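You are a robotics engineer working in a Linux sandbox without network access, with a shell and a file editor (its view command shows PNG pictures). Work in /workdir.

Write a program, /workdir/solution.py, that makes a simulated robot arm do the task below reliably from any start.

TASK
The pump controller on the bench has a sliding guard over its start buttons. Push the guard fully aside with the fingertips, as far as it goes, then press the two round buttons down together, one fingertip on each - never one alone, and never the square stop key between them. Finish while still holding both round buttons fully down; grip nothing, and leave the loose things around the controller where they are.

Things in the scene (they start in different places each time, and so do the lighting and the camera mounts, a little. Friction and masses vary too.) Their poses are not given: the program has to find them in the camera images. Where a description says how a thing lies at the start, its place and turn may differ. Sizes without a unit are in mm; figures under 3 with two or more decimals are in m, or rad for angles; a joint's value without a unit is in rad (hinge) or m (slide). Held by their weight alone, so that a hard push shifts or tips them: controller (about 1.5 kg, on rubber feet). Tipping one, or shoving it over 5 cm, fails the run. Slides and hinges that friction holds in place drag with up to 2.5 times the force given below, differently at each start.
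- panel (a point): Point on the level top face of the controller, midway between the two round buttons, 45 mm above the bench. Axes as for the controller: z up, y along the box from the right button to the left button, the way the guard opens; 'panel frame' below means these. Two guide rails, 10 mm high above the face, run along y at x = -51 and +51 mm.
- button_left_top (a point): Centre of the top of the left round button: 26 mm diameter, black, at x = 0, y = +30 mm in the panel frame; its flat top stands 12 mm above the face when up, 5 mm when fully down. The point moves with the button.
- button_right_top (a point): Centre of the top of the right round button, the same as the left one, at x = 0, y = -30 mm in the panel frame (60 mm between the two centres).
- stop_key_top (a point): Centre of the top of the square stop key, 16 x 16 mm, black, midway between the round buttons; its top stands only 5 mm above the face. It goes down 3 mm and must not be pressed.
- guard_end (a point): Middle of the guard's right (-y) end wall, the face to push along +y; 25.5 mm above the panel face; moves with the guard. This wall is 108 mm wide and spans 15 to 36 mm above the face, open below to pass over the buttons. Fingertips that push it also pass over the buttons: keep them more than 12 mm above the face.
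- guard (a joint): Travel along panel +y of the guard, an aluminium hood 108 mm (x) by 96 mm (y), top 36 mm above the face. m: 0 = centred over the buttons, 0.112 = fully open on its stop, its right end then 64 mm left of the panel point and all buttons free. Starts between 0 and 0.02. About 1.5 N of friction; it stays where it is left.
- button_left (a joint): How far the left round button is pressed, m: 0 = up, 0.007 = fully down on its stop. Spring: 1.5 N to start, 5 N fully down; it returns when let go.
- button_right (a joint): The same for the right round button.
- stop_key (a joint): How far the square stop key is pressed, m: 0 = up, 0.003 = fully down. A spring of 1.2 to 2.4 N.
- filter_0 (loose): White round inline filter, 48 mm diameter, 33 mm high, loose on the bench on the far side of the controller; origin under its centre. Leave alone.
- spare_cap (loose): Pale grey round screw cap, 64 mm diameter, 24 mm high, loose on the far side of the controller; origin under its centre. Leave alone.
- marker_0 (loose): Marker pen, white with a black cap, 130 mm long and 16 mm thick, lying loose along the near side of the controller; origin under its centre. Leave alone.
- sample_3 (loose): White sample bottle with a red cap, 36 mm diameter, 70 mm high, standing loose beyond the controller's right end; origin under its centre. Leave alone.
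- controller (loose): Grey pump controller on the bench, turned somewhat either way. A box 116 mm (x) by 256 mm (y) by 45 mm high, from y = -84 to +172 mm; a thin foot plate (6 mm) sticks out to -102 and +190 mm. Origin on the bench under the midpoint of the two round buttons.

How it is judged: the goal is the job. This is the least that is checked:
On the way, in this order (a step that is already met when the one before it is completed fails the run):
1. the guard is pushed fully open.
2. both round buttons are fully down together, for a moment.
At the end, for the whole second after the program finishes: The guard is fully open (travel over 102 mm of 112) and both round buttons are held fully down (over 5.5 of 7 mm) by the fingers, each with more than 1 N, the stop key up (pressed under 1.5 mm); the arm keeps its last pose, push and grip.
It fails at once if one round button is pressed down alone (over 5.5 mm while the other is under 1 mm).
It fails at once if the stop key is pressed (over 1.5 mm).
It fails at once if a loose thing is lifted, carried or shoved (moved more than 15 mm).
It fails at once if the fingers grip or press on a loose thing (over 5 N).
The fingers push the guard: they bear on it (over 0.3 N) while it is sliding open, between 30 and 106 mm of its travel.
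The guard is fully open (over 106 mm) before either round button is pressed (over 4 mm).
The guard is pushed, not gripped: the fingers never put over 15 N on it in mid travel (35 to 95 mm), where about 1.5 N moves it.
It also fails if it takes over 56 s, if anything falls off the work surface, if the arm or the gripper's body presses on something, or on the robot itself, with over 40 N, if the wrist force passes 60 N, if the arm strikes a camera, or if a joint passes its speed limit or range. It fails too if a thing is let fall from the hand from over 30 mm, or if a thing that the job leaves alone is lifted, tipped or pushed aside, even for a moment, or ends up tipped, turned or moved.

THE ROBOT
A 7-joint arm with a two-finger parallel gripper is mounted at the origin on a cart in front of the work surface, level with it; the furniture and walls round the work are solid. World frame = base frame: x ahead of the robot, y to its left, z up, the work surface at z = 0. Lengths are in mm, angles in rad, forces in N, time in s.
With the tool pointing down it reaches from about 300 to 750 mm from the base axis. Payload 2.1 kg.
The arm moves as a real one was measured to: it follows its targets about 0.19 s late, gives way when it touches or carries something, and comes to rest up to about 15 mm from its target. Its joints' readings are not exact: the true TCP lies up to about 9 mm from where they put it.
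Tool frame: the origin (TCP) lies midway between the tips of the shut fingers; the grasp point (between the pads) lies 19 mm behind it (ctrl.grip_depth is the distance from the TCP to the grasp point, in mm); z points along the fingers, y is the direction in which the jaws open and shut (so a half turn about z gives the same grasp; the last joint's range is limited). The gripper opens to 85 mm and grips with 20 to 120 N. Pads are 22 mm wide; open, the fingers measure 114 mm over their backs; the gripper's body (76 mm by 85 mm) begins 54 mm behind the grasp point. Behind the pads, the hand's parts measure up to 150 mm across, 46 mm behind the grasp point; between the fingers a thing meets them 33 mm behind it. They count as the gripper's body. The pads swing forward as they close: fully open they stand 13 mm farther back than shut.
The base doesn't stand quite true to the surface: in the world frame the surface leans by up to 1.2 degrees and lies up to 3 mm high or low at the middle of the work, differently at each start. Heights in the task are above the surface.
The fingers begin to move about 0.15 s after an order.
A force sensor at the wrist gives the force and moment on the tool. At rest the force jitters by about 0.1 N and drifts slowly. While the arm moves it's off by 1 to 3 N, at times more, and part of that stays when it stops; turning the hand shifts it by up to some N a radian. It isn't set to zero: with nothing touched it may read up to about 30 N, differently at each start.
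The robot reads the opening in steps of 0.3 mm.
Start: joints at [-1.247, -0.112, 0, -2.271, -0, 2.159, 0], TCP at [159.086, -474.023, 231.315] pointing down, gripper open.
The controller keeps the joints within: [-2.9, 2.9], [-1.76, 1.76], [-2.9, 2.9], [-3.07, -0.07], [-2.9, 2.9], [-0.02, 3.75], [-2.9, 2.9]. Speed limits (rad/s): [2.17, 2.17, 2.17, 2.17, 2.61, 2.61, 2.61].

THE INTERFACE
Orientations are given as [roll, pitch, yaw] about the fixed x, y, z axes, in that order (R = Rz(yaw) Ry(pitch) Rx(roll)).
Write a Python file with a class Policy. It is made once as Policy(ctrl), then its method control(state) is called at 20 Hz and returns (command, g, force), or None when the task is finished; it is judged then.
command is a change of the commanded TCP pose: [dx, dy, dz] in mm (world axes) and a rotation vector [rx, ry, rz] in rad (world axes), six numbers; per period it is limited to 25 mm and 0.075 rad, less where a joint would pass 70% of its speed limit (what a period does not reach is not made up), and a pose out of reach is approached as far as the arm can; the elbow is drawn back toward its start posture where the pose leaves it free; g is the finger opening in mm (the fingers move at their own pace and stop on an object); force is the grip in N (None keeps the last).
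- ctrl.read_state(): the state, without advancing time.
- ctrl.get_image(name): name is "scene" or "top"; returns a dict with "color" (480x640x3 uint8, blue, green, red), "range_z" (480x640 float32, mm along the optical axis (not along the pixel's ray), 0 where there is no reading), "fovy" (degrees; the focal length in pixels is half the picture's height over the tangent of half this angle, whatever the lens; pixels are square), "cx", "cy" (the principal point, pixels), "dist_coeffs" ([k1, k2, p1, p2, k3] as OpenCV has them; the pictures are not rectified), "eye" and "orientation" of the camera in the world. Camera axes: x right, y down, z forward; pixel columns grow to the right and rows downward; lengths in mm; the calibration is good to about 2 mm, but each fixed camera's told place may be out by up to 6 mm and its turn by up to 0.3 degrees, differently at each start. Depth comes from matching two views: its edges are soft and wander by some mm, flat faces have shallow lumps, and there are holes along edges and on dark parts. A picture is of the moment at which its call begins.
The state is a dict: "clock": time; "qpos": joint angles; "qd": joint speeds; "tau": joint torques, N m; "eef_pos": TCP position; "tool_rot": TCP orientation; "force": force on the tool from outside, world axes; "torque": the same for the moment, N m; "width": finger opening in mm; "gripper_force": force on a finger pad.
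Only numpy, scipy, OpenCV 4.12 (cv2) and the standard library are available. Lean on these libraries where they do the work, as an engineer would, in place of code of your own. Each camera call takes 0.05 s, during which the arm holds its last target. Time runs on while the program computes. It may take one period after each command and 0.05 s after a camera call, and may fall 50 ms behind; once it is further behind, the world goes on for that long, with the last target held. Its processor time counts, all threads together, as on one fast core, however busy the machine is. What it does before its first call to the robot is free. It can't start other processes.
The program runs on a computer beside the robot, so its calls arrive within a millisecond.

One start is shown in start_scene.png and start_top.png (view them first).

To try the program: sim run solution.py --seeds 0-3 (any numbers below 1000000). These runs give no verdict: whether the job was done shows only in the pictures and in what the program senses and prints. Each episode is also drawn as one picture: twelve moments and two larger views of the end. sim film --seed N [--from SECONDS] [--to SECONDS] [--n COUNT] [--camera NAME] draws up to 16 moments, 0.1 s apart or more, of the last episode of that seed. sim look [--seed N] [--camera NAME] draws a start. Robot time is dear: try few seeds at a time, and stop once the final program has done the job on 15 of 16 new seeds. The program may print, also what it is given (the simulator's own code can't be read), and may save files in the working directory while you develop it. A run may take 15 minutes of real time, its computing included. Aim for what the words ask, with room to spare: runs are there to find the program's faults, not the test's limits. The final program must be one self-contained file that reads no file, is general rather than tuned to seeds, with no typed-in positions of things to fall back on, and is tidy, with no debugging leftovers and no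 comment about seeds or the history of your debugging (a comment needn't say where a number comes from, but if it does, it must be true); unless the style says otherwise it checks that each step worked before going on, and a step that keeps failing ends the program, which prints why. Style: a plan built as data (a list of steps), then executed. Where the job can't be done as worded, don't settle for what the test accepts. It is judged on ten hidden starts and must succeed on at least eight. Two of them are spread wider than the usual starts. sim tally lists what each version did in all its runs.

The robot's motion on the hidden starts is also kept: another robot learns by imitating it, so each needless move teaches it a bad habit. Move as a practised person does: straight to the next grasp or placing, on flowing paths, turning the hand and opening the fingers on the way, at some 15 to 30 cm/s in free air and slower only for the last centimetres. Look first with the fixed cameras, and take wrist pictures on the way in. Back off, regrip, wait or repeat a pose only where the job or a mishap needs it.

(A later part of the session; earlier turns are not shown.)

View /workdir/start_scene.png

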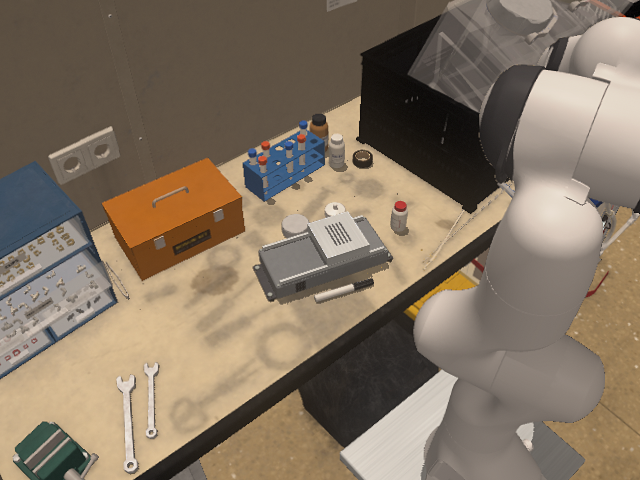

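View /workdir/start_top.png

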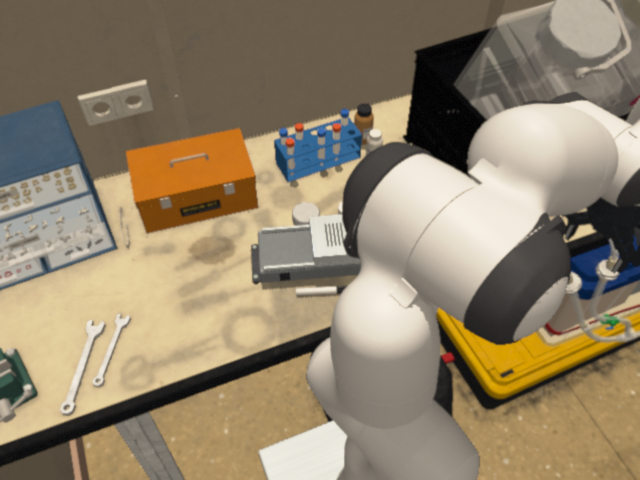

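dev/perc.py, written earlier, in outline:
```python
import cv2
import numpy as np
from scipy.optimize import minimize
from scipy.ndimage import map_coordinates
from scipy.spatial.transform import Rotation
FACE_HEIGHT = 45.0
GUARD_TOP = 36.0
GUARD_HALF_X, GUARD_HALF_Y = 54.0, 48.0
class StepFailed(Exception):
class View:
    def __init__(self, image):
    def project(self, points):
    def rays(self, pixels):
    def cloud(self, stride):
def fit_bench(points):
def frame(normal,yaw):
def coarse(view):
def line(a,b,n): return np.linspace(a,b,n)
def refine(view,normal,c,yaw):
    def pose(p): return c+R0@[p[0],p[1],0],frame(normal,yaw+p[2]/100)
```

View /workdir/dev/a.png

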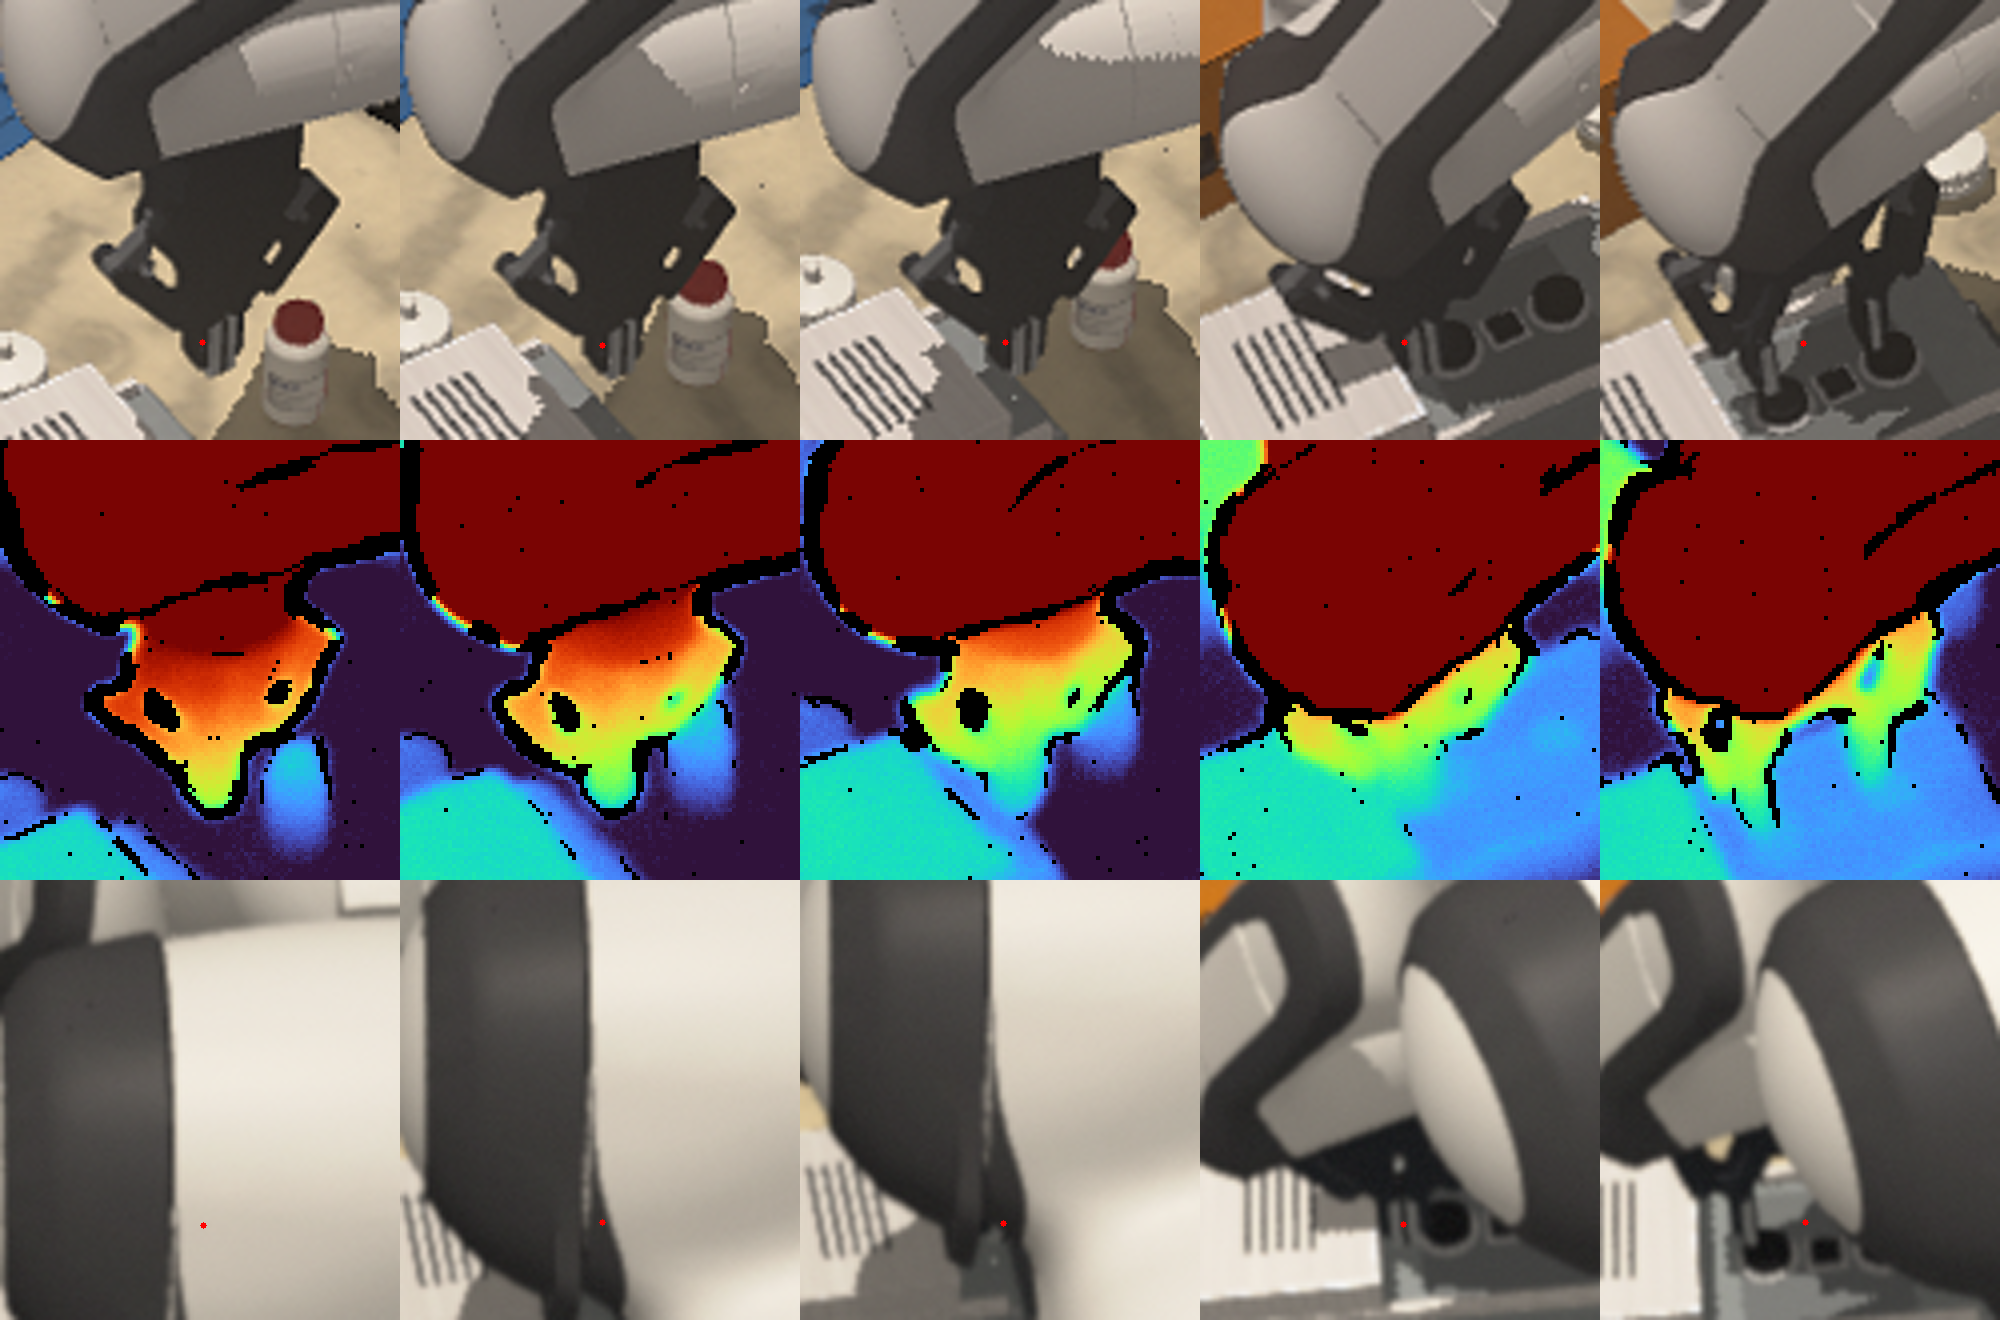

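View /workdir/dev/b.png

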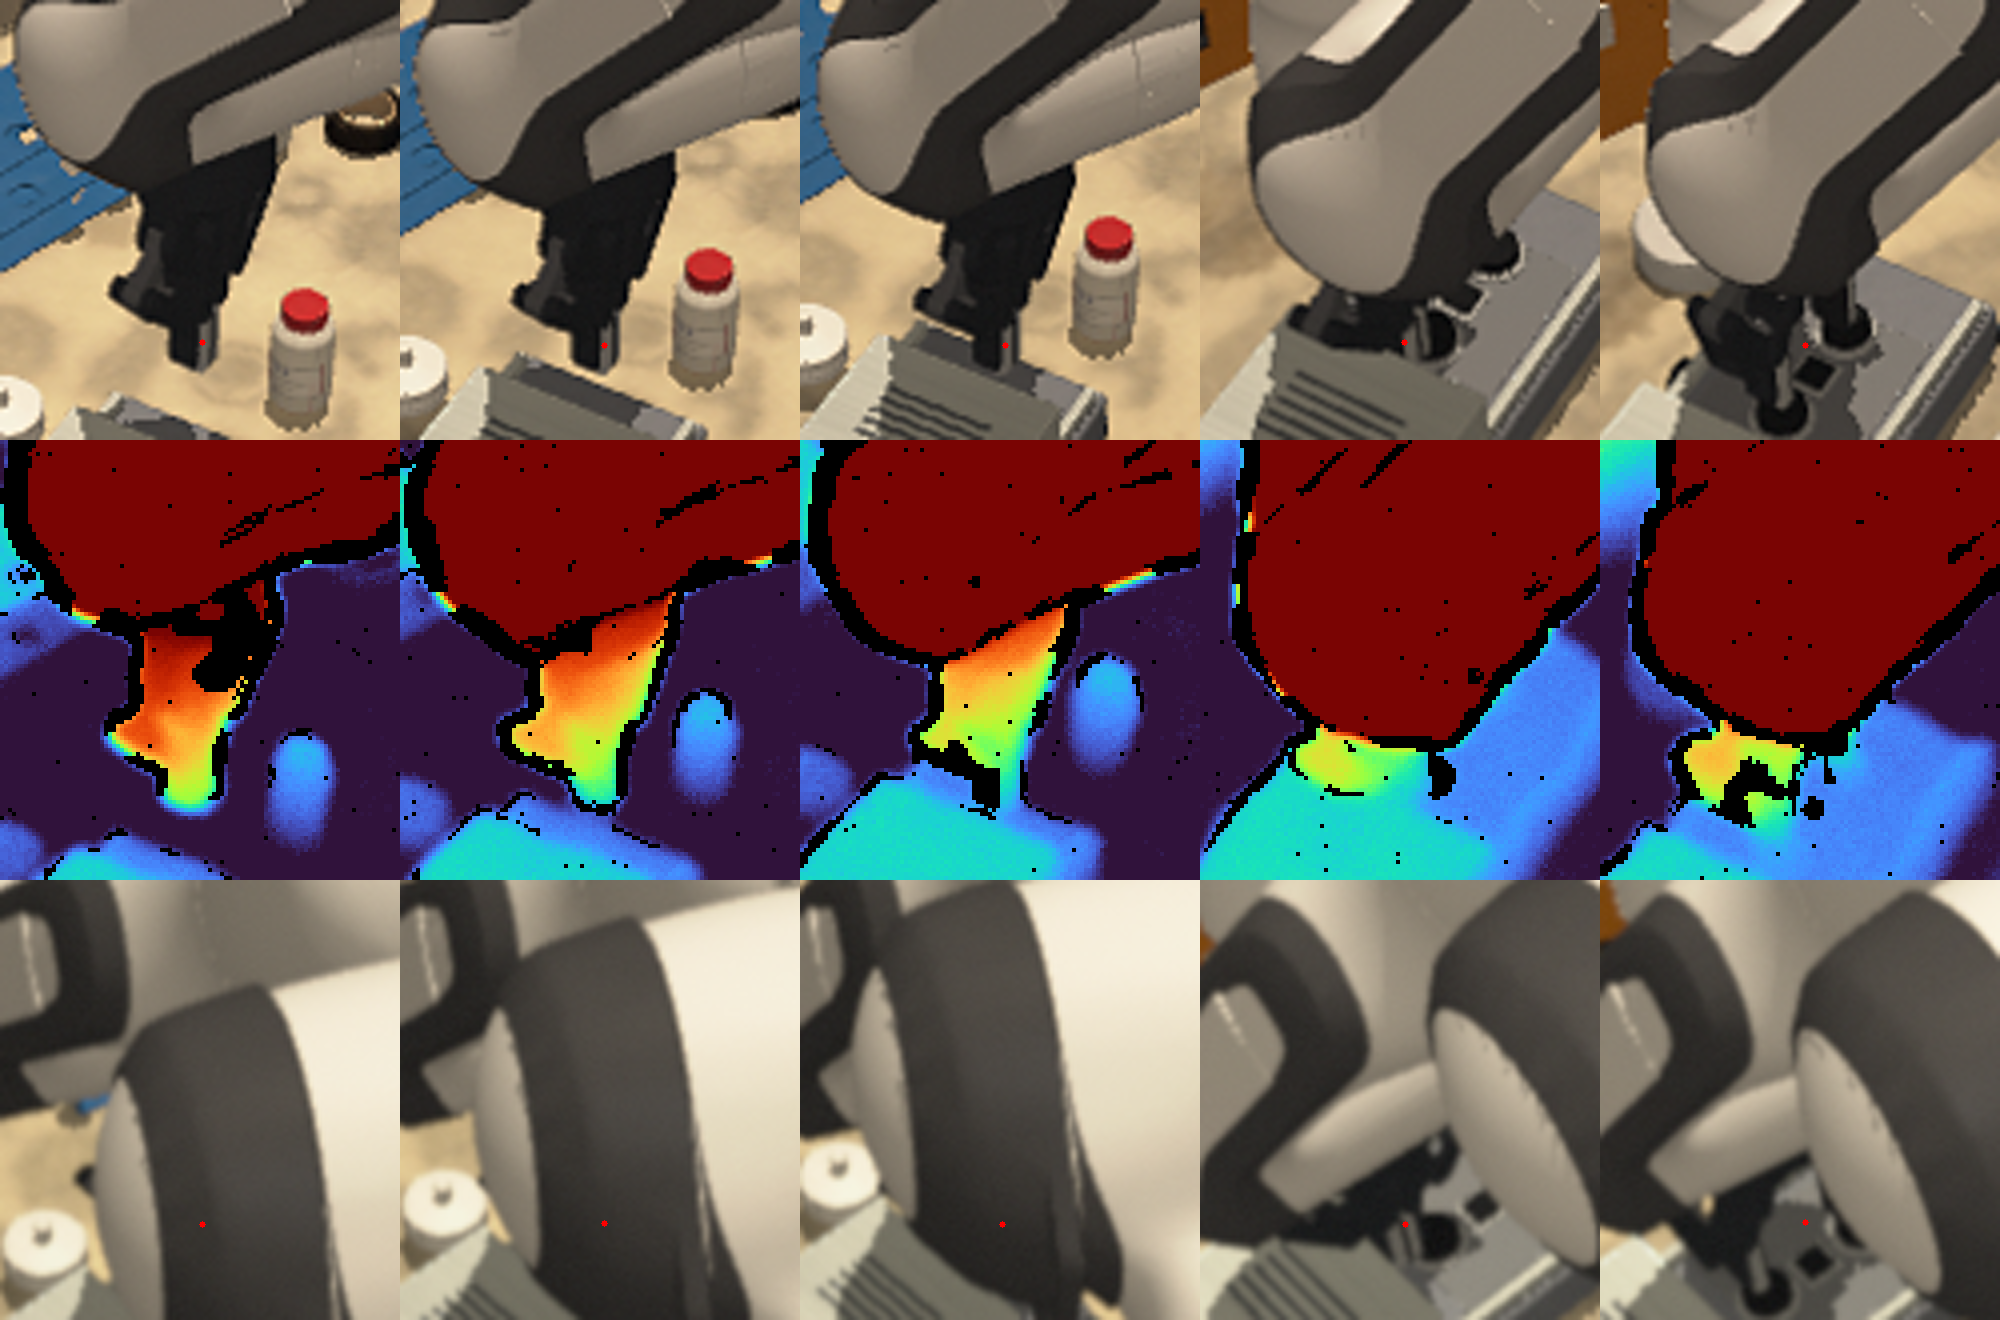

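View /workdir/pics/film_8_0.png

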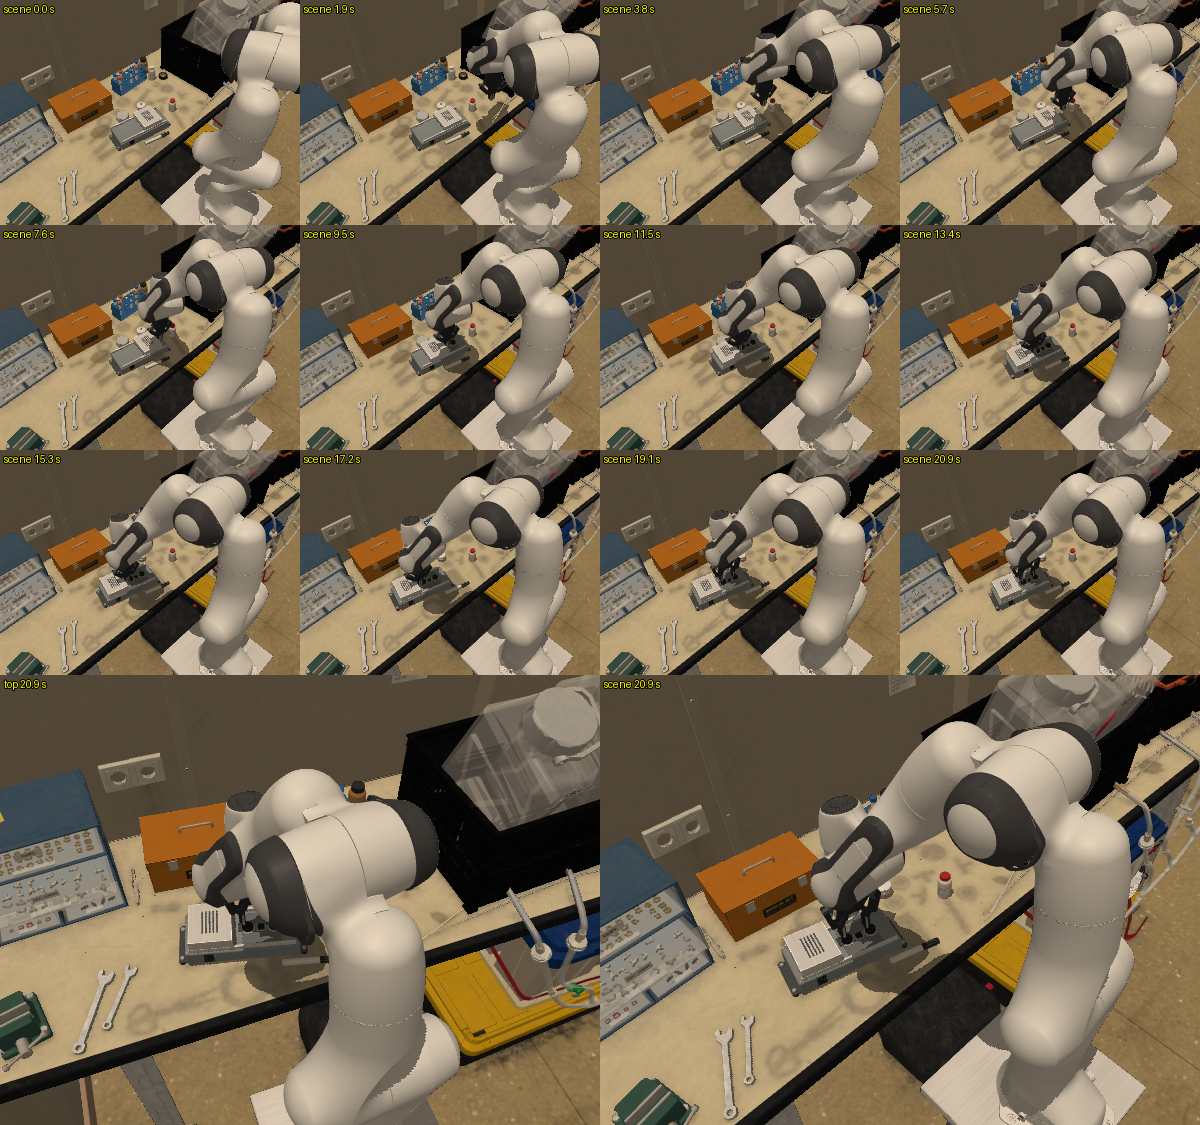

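```bash
cd /workdir; python3 - <<'E'
s=open('dev/exp1.py').read()
i=s.index("        s.w=0\n")
s=s[:i]+'''        s.w=0; s.info=(np.array([1,0,0]),0,n)
        p=np.array([480,-230,150.])
        for k,y in enumerate(np.radians([-100,-80,-60,-40,-20,0,20,40,60,80])):
            yield from s.move(p,Rotation.from_euler('xyz',[np.pi,0,y]),2.2 if k==0 else .5); yield from s.wait(.5); s.snap('shut')
        s.w=50
        for k,y in enumerate(np.radians([80,40,0,-40,-60])):
            yield from s.move(p,Rotation.from_euler('xyz',[np.pi,0,y]),.7); yield from s.wait(.5); s.snap('open')
'''
open('dev/exp2.py','w').write(s)
E
sim run dev/exp2.py --seeds 0
cat > dev/t3.py <<'E'
import pickle,sys,time; sys.path.insert(0,'dev')
from perc import *
log,ims,_=pickle.load(open('dev/exp_1.pkl','rb'))
r=[]
for im in ims:
    v=View(im[2]); uv=v.project(im[1]['eef_pos'])[0]; u0,v0=int(uv[0])-40,int(uv[1])-60
    a=cv2.resize(v.color[v0:v0+80,u0:u0+80],None,fx=5,fy=5,interpolation=cv2.INTER_CUBIC)
    a=(255*(a/255)**.6).astype(np.uint8)
    cv2.circle(a,tuple(((uv-[u0,v0]+.5)*5).astype(int)),3,(0,0,255),-1); r.append(a)
cv2.imwrite('dev/a.png',np.vstack([np.hstack(r[i:i+5]) for i in (0,5,10)]))
E
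python3 dev/t3.py
```

View /workdir/dev/a.png

```text
seed 0: ran (20.64 s, 0.09 s of it while the program computed)
  peaks (forces smoothed over 0.04 s; joint_speed as a share of its limit): {'wrist_N': 0.93, 'joint_speed': 0.52}
  printed:
    (array([1, 0, 0]), 0, array([ 1.68177194e-04, -1.69770330e-02,  9.99855866e-01]))
seed 0 drawn, picture: /workdir/pics/film_9_0.png
1 run
```

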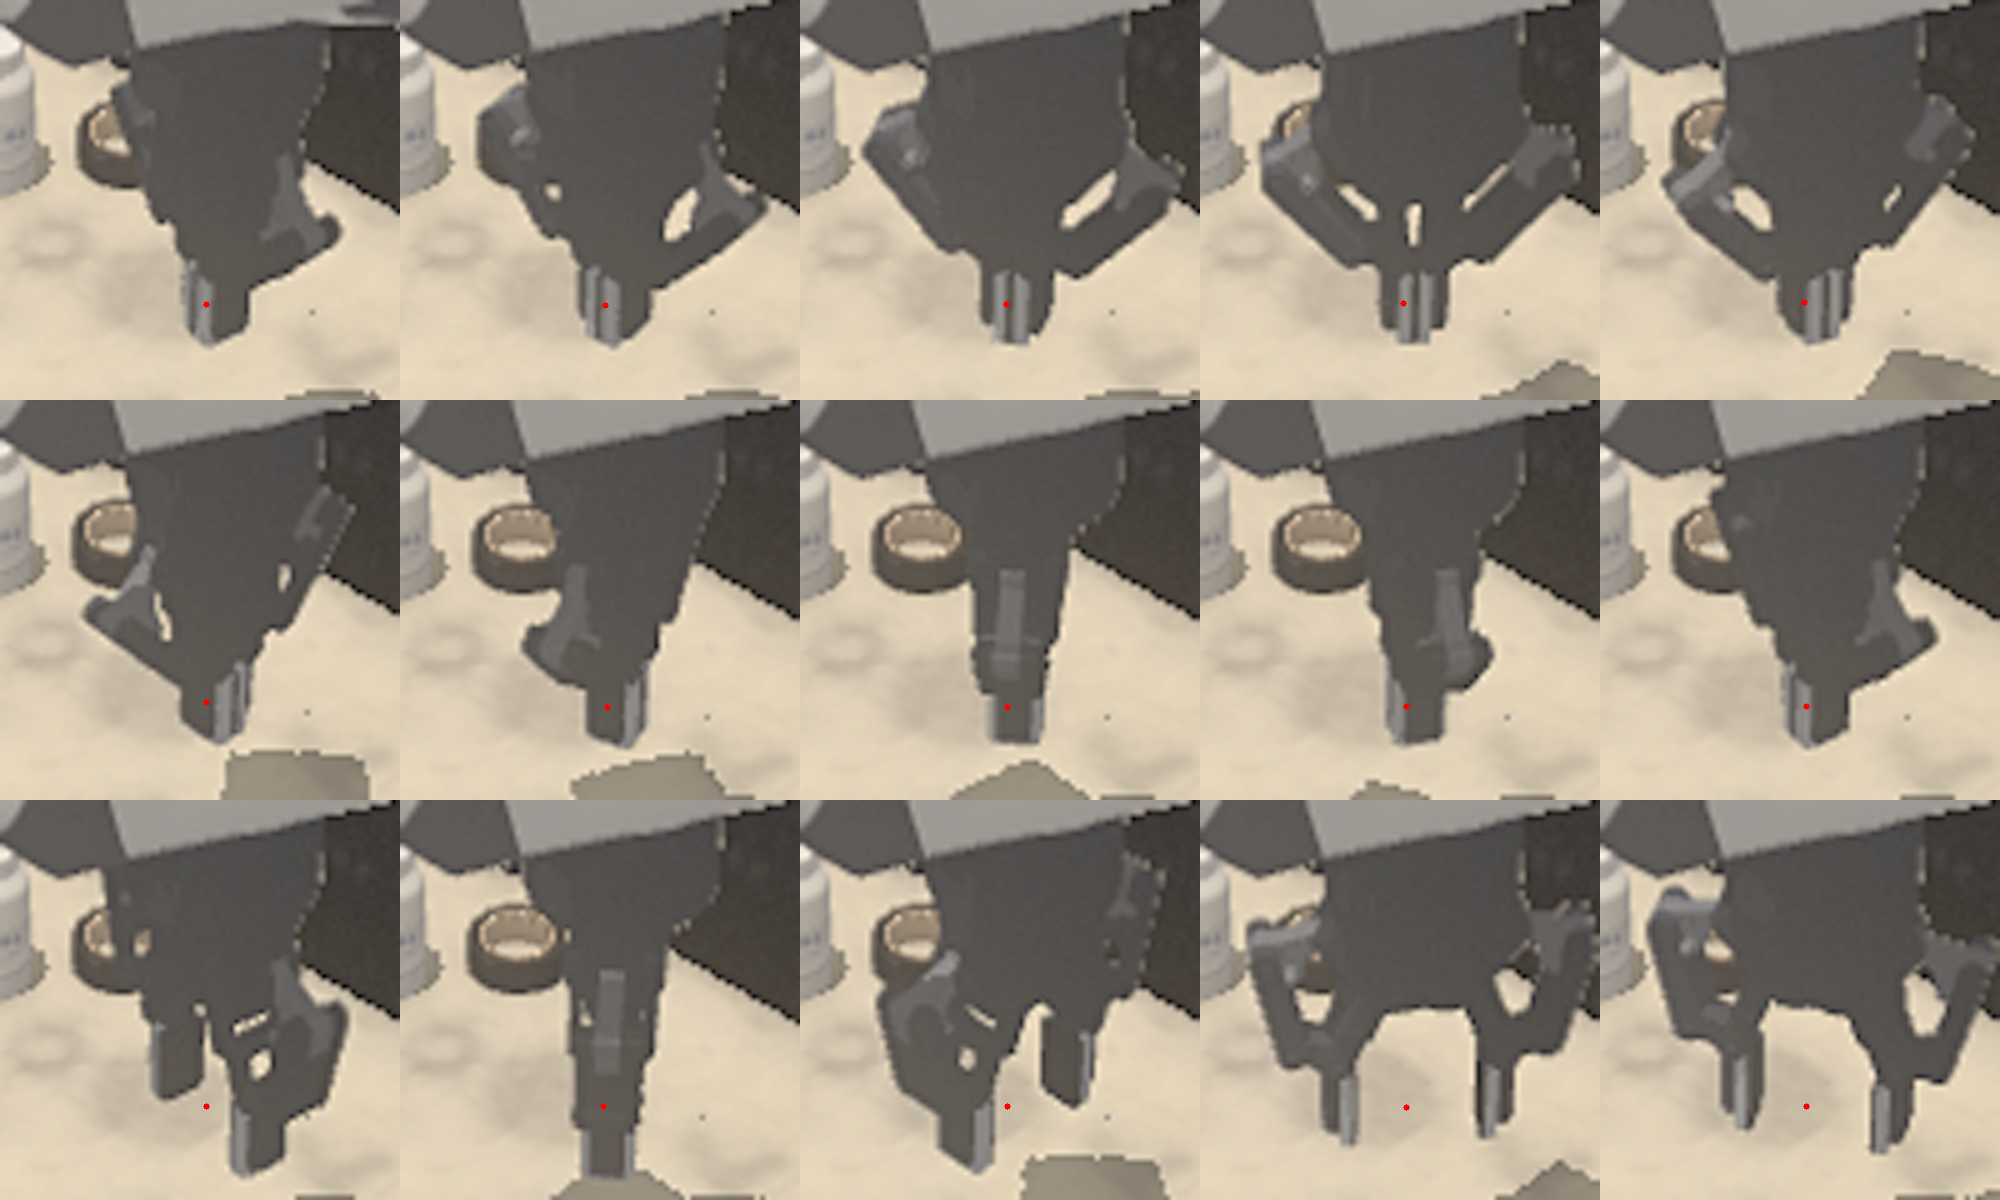

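```bash
cd /workdir; cat > dev/t4.py <<'E'
import pickle,sys,time; sys.path.insert(0,'dev')
from perc import *
np.set_printoptions(precision=1,suppress=True,linewidth=220)
log,ims,_=pickle.load(open('dev/exp_1.pkl','rb'))
ims=ims[:10]
for f in ('470','503'): ims+=pickle.load(open(f'dev/exp_{f}.pkl','rb'))[1][:2]
def outline(v,p,R,half,L):
    # corners of the tip block
    C=np.array([[sx*half[0],sy*half[1],z] for sx in(1,-1) for sy in (1,-1) for z in (0,-L)])
    uv=v.project(p+C@R.T).astype(np.float32)
    h=cv2.convexHull(uv,returnPoints=False)[:,0]; ctr=uv.mean(0)
    pts=[];nr=[]
    for a,b in zip(h,np.roll(h,-1)):
        if C[a,2]<0 and C[b,2]<0: continue
        d=uv[b]-uv[a]; l=np.linalg.norm(d); n=np.array([d[1],-d[0]])/l
        if n@(uv[a]-ctr)<0:n=-n
        k=max(int(l*2),1)
        for t in (np.arange(k)+.5)/k: pts.append(uv[a]+t*d); nr.append(n)
    return np.array(pts),np.array(nr)
out=[]
for hy in (11,12,13,14):
  print(hy)
  for im in ims:
    v=View(im[2]); st=im[1]; p=st['eef_pos']; R=Rotation.from_euler('xyz',st['tool_rot']).as_matrix()
    g=v.color[...,2].astype(np.float32)
    half=(11,hy); pts,nr=outline(v,p,R,half,25)
    S=np.mgrid[-12:12.1:.25,-12:12.1:.25].reshape(2,-1).T
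    def samp(q): return map_coordinates(g,(q[None]+S[:,None]).transpose(2,0,1)[::-1],order=1)
    sc=(samp(pts+nr)-samp(pts-nr)).mean(1); s=S[sc.argmax()]
    uv=v.project(p)[0]+s; ray=v.rays(uv)[0]; d=(p-v.eye)@v.R[:,2]; p2=v.eye+ray*d
    # depth along tip axis
    res=[]
    for z in (8,14,20,26,32,38):
        q=p2-R[:,2]*z; 
        e=(v.eye-q)@R; e/=np.linalg.norm(e)
        q=q+R@e*min(half[0]/abs(e[0]),half[1]/abs(e[1]))
        u=v.project(q)[0]; dd=v.depth[int(round(u[1]))-1:int(round(u[1]))+2,int(round(u[0]))-1:int(round(u[0]))+2]
        res.append(np.median(dd[dd>0])-(q-v.eye)@v.R[:,2])
    print(f'{np.degrees(st["tool_rot"][2]):5.0f}',s,round(sc.max()),p2-p,np.array(res))
    if hy==13:
        u0,v0=int(uv[0])-20,int(uv[1])-30
        a=cv2.resize(v.color[v0:v0+40,u0:u0+40],None,fx=8,fy=8,interpolation=cv2.INTER_CUBIC)
        for q in pts+s: cv2.circle(a,tuple(((q-[u0,v0]+.5)*8).astype(int)),1,(0,0,255),-1)
        out.append(a)
cv2.imwrite('dev/a.png',np.vstack([np.hstack(out[i:i+7]) for i in (0,7)]))
E
python3 dev/t4.py
```

View /workdir/dev/a.png

```text
11
 -100 [1.5 3.8] 100 [-6.2  1.7 -5.3] [ 5.2  6.1  3.4  0.8 -1.3 -4. ]
  -81 [1.8 3.8] 100 [-6.5  1.3 -5.3] [ 0.1 -0.6 -0.1 -0.5  0.4 -3. ]
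  -61 [2.2 4.5] 90 [-8.   1.4 -6.3] [ 1.   0.7  1.1  0.2 -0.8  2.2]
  -41 [1.5 4.2] 67 [-6.7  2.3 -5.9] [-0.5  1.4  2.2  1.2  3.4  7.3]
  -21 [2. 4.] 98 [-7.1  1.2 -5.6] [-0.8  0.4 -0.6 -1.1 -0.5  1. ]
   -1 [1.8 3.8] 102 [-6.5  1.4 -5.3] [ 1.3  3.4  3.5 -1.4  1.  -0.5]
   19 [2.2 3.8] 95 [-7.2  0.6 -5.3] [ -5.6 -13.9 -25.1 -27.  -16.4  -6.5]
   39 [2.  3.8] 115 [-6.9  1.  -5.3] [ -5.9  -7.  -29.9 -50.7 -59.5 -60.2]
   59 [1.5 3.8] 98 [-6.2  1.7 -5.3] [ -1.1   1.8 -25.8 -33.3 -39.  -35.8]
   79 [1.5 3.8] 102 [-6.2  1.7 -5.3] [ 2.5  4.  -1.1 -6.2 -4.8 -3.2]
  -12 [2.2 3.8] 100 [-7.   0.6 -5.2] [1.9 2.9 3.  1.1 0.6 2. ]
  -12 [2.2 3.2] 66 [-6.7  0.1 -4.6] [0.  0.5 3.5 3.1 4.5 2.2]
   20 [-2.   2.5] 96 [-0.3  5.5 -3.4] [ 1.2  0.5 -2.8 -5.2 -6.8 -5. ]
   20 [-1.2  2.5] 105 [-1.3  4.4 -3.5] [ 2.6 -1.  -7.2 -8.4 -8.4 -7.2]
12
 -100 [1.2 3.5] 92 [-5.5  1.8 -4.9] [ 6.8  7.8  7.   2.5  0.7 -2.4]
  -81 [1.5 3.5] 89 [-5.9  1.5 -4.9] [ 0.1 -0.6 -0.1  0.5  1.  -0.7]
  -61 [2.  4.2] 100 [-7.4  1.5 -6. ] [ 1.   0.7  0.4  0.2 -0.8  3.2]
  -41 [2.  4.2] 82 [-7.4  1.5 -6. ] [-0.5  1.4  2.2  1.2  3.4  8.5]
  -21 [2.  3.8] 95 [-6.9  1.  -5.3] [-0.8  0.4 -0.6 -2.2 -0.5  1. ]
   -1 [2.2 3.5] 86 [-7.   0.3 -5. ] [ 2.1  1.9  0.3 -0.6  1.8  0.4]
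   19 [2.2 3.5] 87 [-7.   0.3 -5. ] [ -4.1 -17.8 -23.7 -25.6 -14.9  -5.1]
   39 [2.  3.2] 116 [-6.3  0.4 -4.6] [ -5.1 -14.5 -28.5 -49.4 -62.7 -58.4]
   59 [1.5 3.5] 92 [-5.9  1.5 -4.9] [  0.2  -5.9 -24.5 -31.9 -37.6 -35.3]
   79 [1.2 3.5] 95 [-5.6  1.8 -4.9] [ 3.   0.9  0.5 -4.6 -2.7 -2.4]
  -12 [2.5 3.5] 90 [-7.1 -0.1 -4.8] [ 1.9  2.9 -0.   1.1  0.6  2. ]
  -12 [1.8 2. ] 59 [-4.6 -0.5 -2.8] [-1.1  1.9  0.4 -0.7 -2.4 -4.8]
   20 [-1.5  2.2] 90 [-0.6  4.5 -3.1] [ 4.3  1.3 -1.3 -2.   0.7 -3.2]
   20 [-1.   2.2] 102 [-1.3  3.8 -3.2] [ 3.1 -2.6 -3.5 -3.5 -4.3 -5.9]
13
 -100 [0.8 3.2] 88 [-4.6  2.3 -4.5] [8.5 9.4 5.1 4.1 2.3 1.2]
  -81 [2.5 1.8] 78 [-5.4 -1.9 -2.5] [ -5.   -6.9  -4.9  -3.9  -5.4 -11.9]
  -61 [2.  1.8] 96 [-4.7 -1.2 -2.5] [-6.5 -4.  -4.2 -5.2 -2.3 -2.7]
  -41 [1.8 1.8] 95 [-4.3 -0.8 -2.5] [-3.  -2.2 -3.2 -1.4  6.7 34.6]
  -21 [1.5 1.8] 84 [-4.  -0.4 -2.5] [-4.  -5.  -5.8 -5.2 -4.1 -7.6]
   -1 [2.5 3.2] 77 [-7.  -0.3 -4.6] [ 0.7  1.9  0.3 -0.6  1.8  0.4]
   19 [2.8 3.2] 81 [-7.4 -0.7 -4.6] [ -7.3 -16.  -17.2 -16.6  -8.9  -4.6]
   39 [2. 3.] 117 [-6.1  0.2 -4.2] [ -3.7 -13.2 -27.2 -58.5 -61.4 -57.1]
   59 [1.2 3. ] 86 [-5.   1.3 -4.2] [  1.6  -4.5 -17.7 -30.6 -28.6 -21.2]
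   79 [1.  3.2] 90 [-4.9  2.  -4.5] [ 4.7  2.5  2.1 -2.9 -2.6 -0.8]
  -12 [2.  1.5] 86 [-4.3 -1.4 -2.1] [-1.4 -4.5 -3.3 -3.7 -2.4 -6.6]
  -12 [1.5 1.2] 55 [-3.4 -0.9 -1.8] [-2.4 -2.  -1.3 -4.5 -2.5 -4.8]
   20 [-1.2  2. ] 88 [-0.7  3.9 -2.7] [ 3.   2.9  0.3 -0.4  2.2 -1.7]
   20 [-0.8  2. ] 100 [-1.4  3.2 -2.8] [ 4.7 -1.  -1.9 -1.9 -2.7 -4.4]
14
 -100 [0.5 3. ] 86 [-4.   2.4 -4.2] [13.  11.1  6.7  5.8  4.  -1.2]
  -81 [0.5 3.2] 72 [-4.2  2.7 -4.5] [ 0.5  1.1 -0.1  1.7  4.3  4.7]
  -61 [2.  1.2] 88 [-4.1 -1.7 -1.8] [-6.5 -4.  -6.5 -5.3 -2.3 -2.7]
  -41 [2.  1.5] 89 [-4.4 -1.4 -2.2] [-3.  -2.2 -4.8 -1.4  6.7 29.4]
  -21 [1.5 1.2] 67 [-3.5 -0.9 -1.8] [ -7.7  -9.6  -8.8  -5.2  -4.1 -14.5]
   -1 [3.2 3.2] 76 [-8.1 -1.4 -4.7] [1.4 3.5 0.9 2.3 3.5 0.4]
   19 [3. 3.] 79 [-7.5 -1.3 -4.3] [ -5.9 -14.6 -15.8 -15.2  -7.5  -3.2]
   39 [2.  2.8] 118 [-5.8 -0.1 -3.9] [ -2.4 -11.8 -41.  -57.1 -60.1 -55.7]
   59 [1.2 2.8] 81 [-4.7  1.  -3.9] [  3.   -3.1 -21.7 -29.2 -27.2 -19.8]
   79 [0.5 3. ] 89 [-4.   2.4 -4.2] [9.  9.9 7.5 0.1 1.3 0.8]
  -12 [1.8 1. ] 77 [-3.4 -1.5 -1.4] [ -4.6  -4.5  -3.3  -4.8  -8.2 -12.6]
  -12 [1.2 0.2] 48 [-2.  -1.6 -0.4] [-2.4 -3.9 -5.1 -6.7 -9.1 -7.2]
   20 [-1.   1.8] 86 [-0.7  3.2 -2.4] [ 4.5  4.5  1.9  1.2 -1.2 -1.3]
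   20 [-0.8  1.5] 98 [-0.8  2.7 -2.1] [ 6.3  0.6 -0.4 -3.7 -3.9 -5.5]
```

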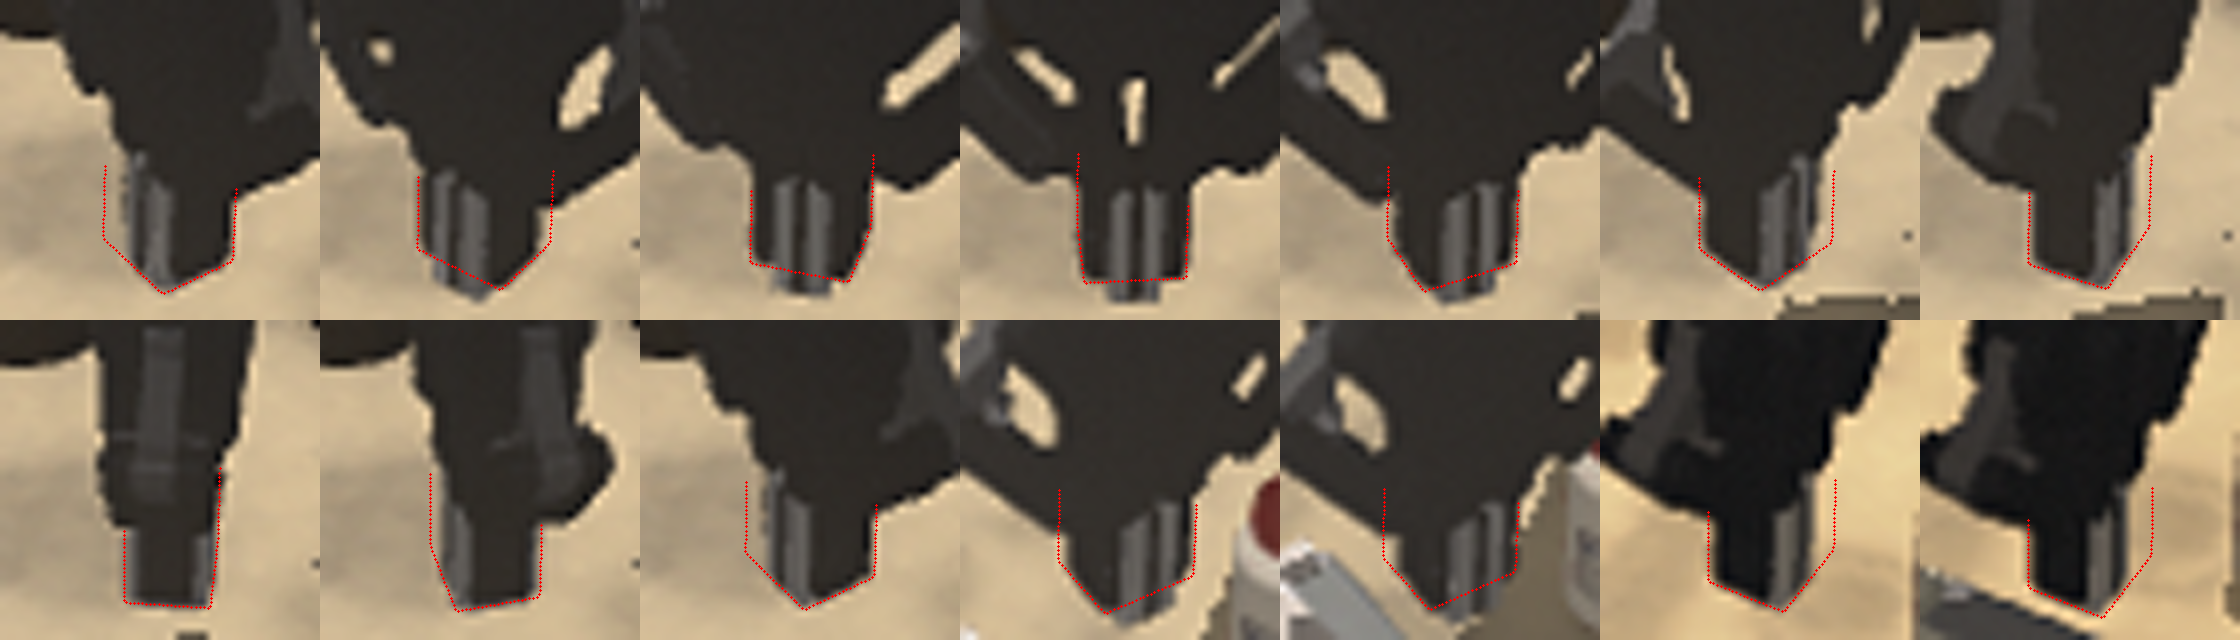

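```bash
cd /workdir; cat > dev/t5.py <<'E'
import pickle,sys,time; sys.path.insert(0,'dev')
from perc import *
log,ims,_=pickle.load(open('dev/exp_1.pkl','rb'))
off=np.array([-6.6,1.2,-5.4])
G=np.mgrid[-45:45.1:1,-75:75.1:1,-130:10.1:1]; sh=G.shape[1:]; G=G.reshape(3,-1).T
occ=np.ones(len(G),bool); cl=[]
for im in ims[:10]:
    v=View(im[2]); st=im[1]; p=st['eef_pos']+off; R=Rotation.from_euler('xyz',st['tool_rot']).as_matrix()
    uv=v.project(p+G@R.T); g=map_coordinates(v.color[...,2].astype(np.float32),uv.T[::-1],order=1)
    d=map_coordinates(v.depth,uv.T[::-1],order=0)
    occ&=(g<125)|((d>0)&(d<950))
    P=(v.cloud(1).reshape(-1,3)-p)@R; cl.append(P[(np.abs(P[:,0])<45)&(np.abs(P[:,1])<75)&(P[:,2]>-130)&(P[:,2]<10)])
o=occ.reshape(sh); o=o&o[::-1]&o[:,::-1]; cl=np.vstack(cl)
def grid(a,x0,y0,s=5):
    a=cv2.resize(a,None,fx=s,fy=s,interpolation=cv2.INTER_NEAREST)
    for t in range(-200,200,10):
        c=(0,0,255) if t==0 else (120,120,120)
        cv2.line(a,(int((t-x0+.5)*s),0),(int((t-x0+.5)*s),2000),c,1); cv2.line(a,(0,int((t-y0+.5)*s)),(2000,int((t-y0+.5)*s)),c,1)
    return a
th=o.sum(0).T; A=grid(cv2.applyColorMap((th*3).clip(0,255).astype(np.uint8),cv2.COLORMAP_TURBO),-75,-130)
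B=np.zeros((141,151,3),np.uint8); m=np.abs(cl[:,0])>0; B[(cl[m,2]+130.5).astype(int),(cl[m,1]+75.5).astype(int)]=cv2.applyColorMap((np.abs(cl[m,0])*6).clip(0,255).astype(np.uint8)[:,None],cv2.COLORMAP_TURBO)[:,0]
S=[]
for z in (-3,-15,-45,-60,-75,-95):
    a=np.dstack([o[:,:,z+130]*100]*3).astype(np.uint8); a=grid(a,-75,-45,3)
    for q in cl[np.abs(cl[:,2]-z)<2]: cv2.circle(a,(int((q[1]+75.5)*3),int((q[0]+45.5)*3)),1,(0,255,0),-1)
    S.append(a)
S=np.vstack([np.hstack(S[:3]),np.hstack(S[3:])]); T=np.hstack([A,grid(B,-75,-130)])
cv2.imwrite('dev/a.png',np.vstack([T,np.pad(S,((0,0),(0,T.shape[1]-S.shape[1]),(0,0)))]))
E
python3 dev/t5.py
```

View /workdir/dev/a.png

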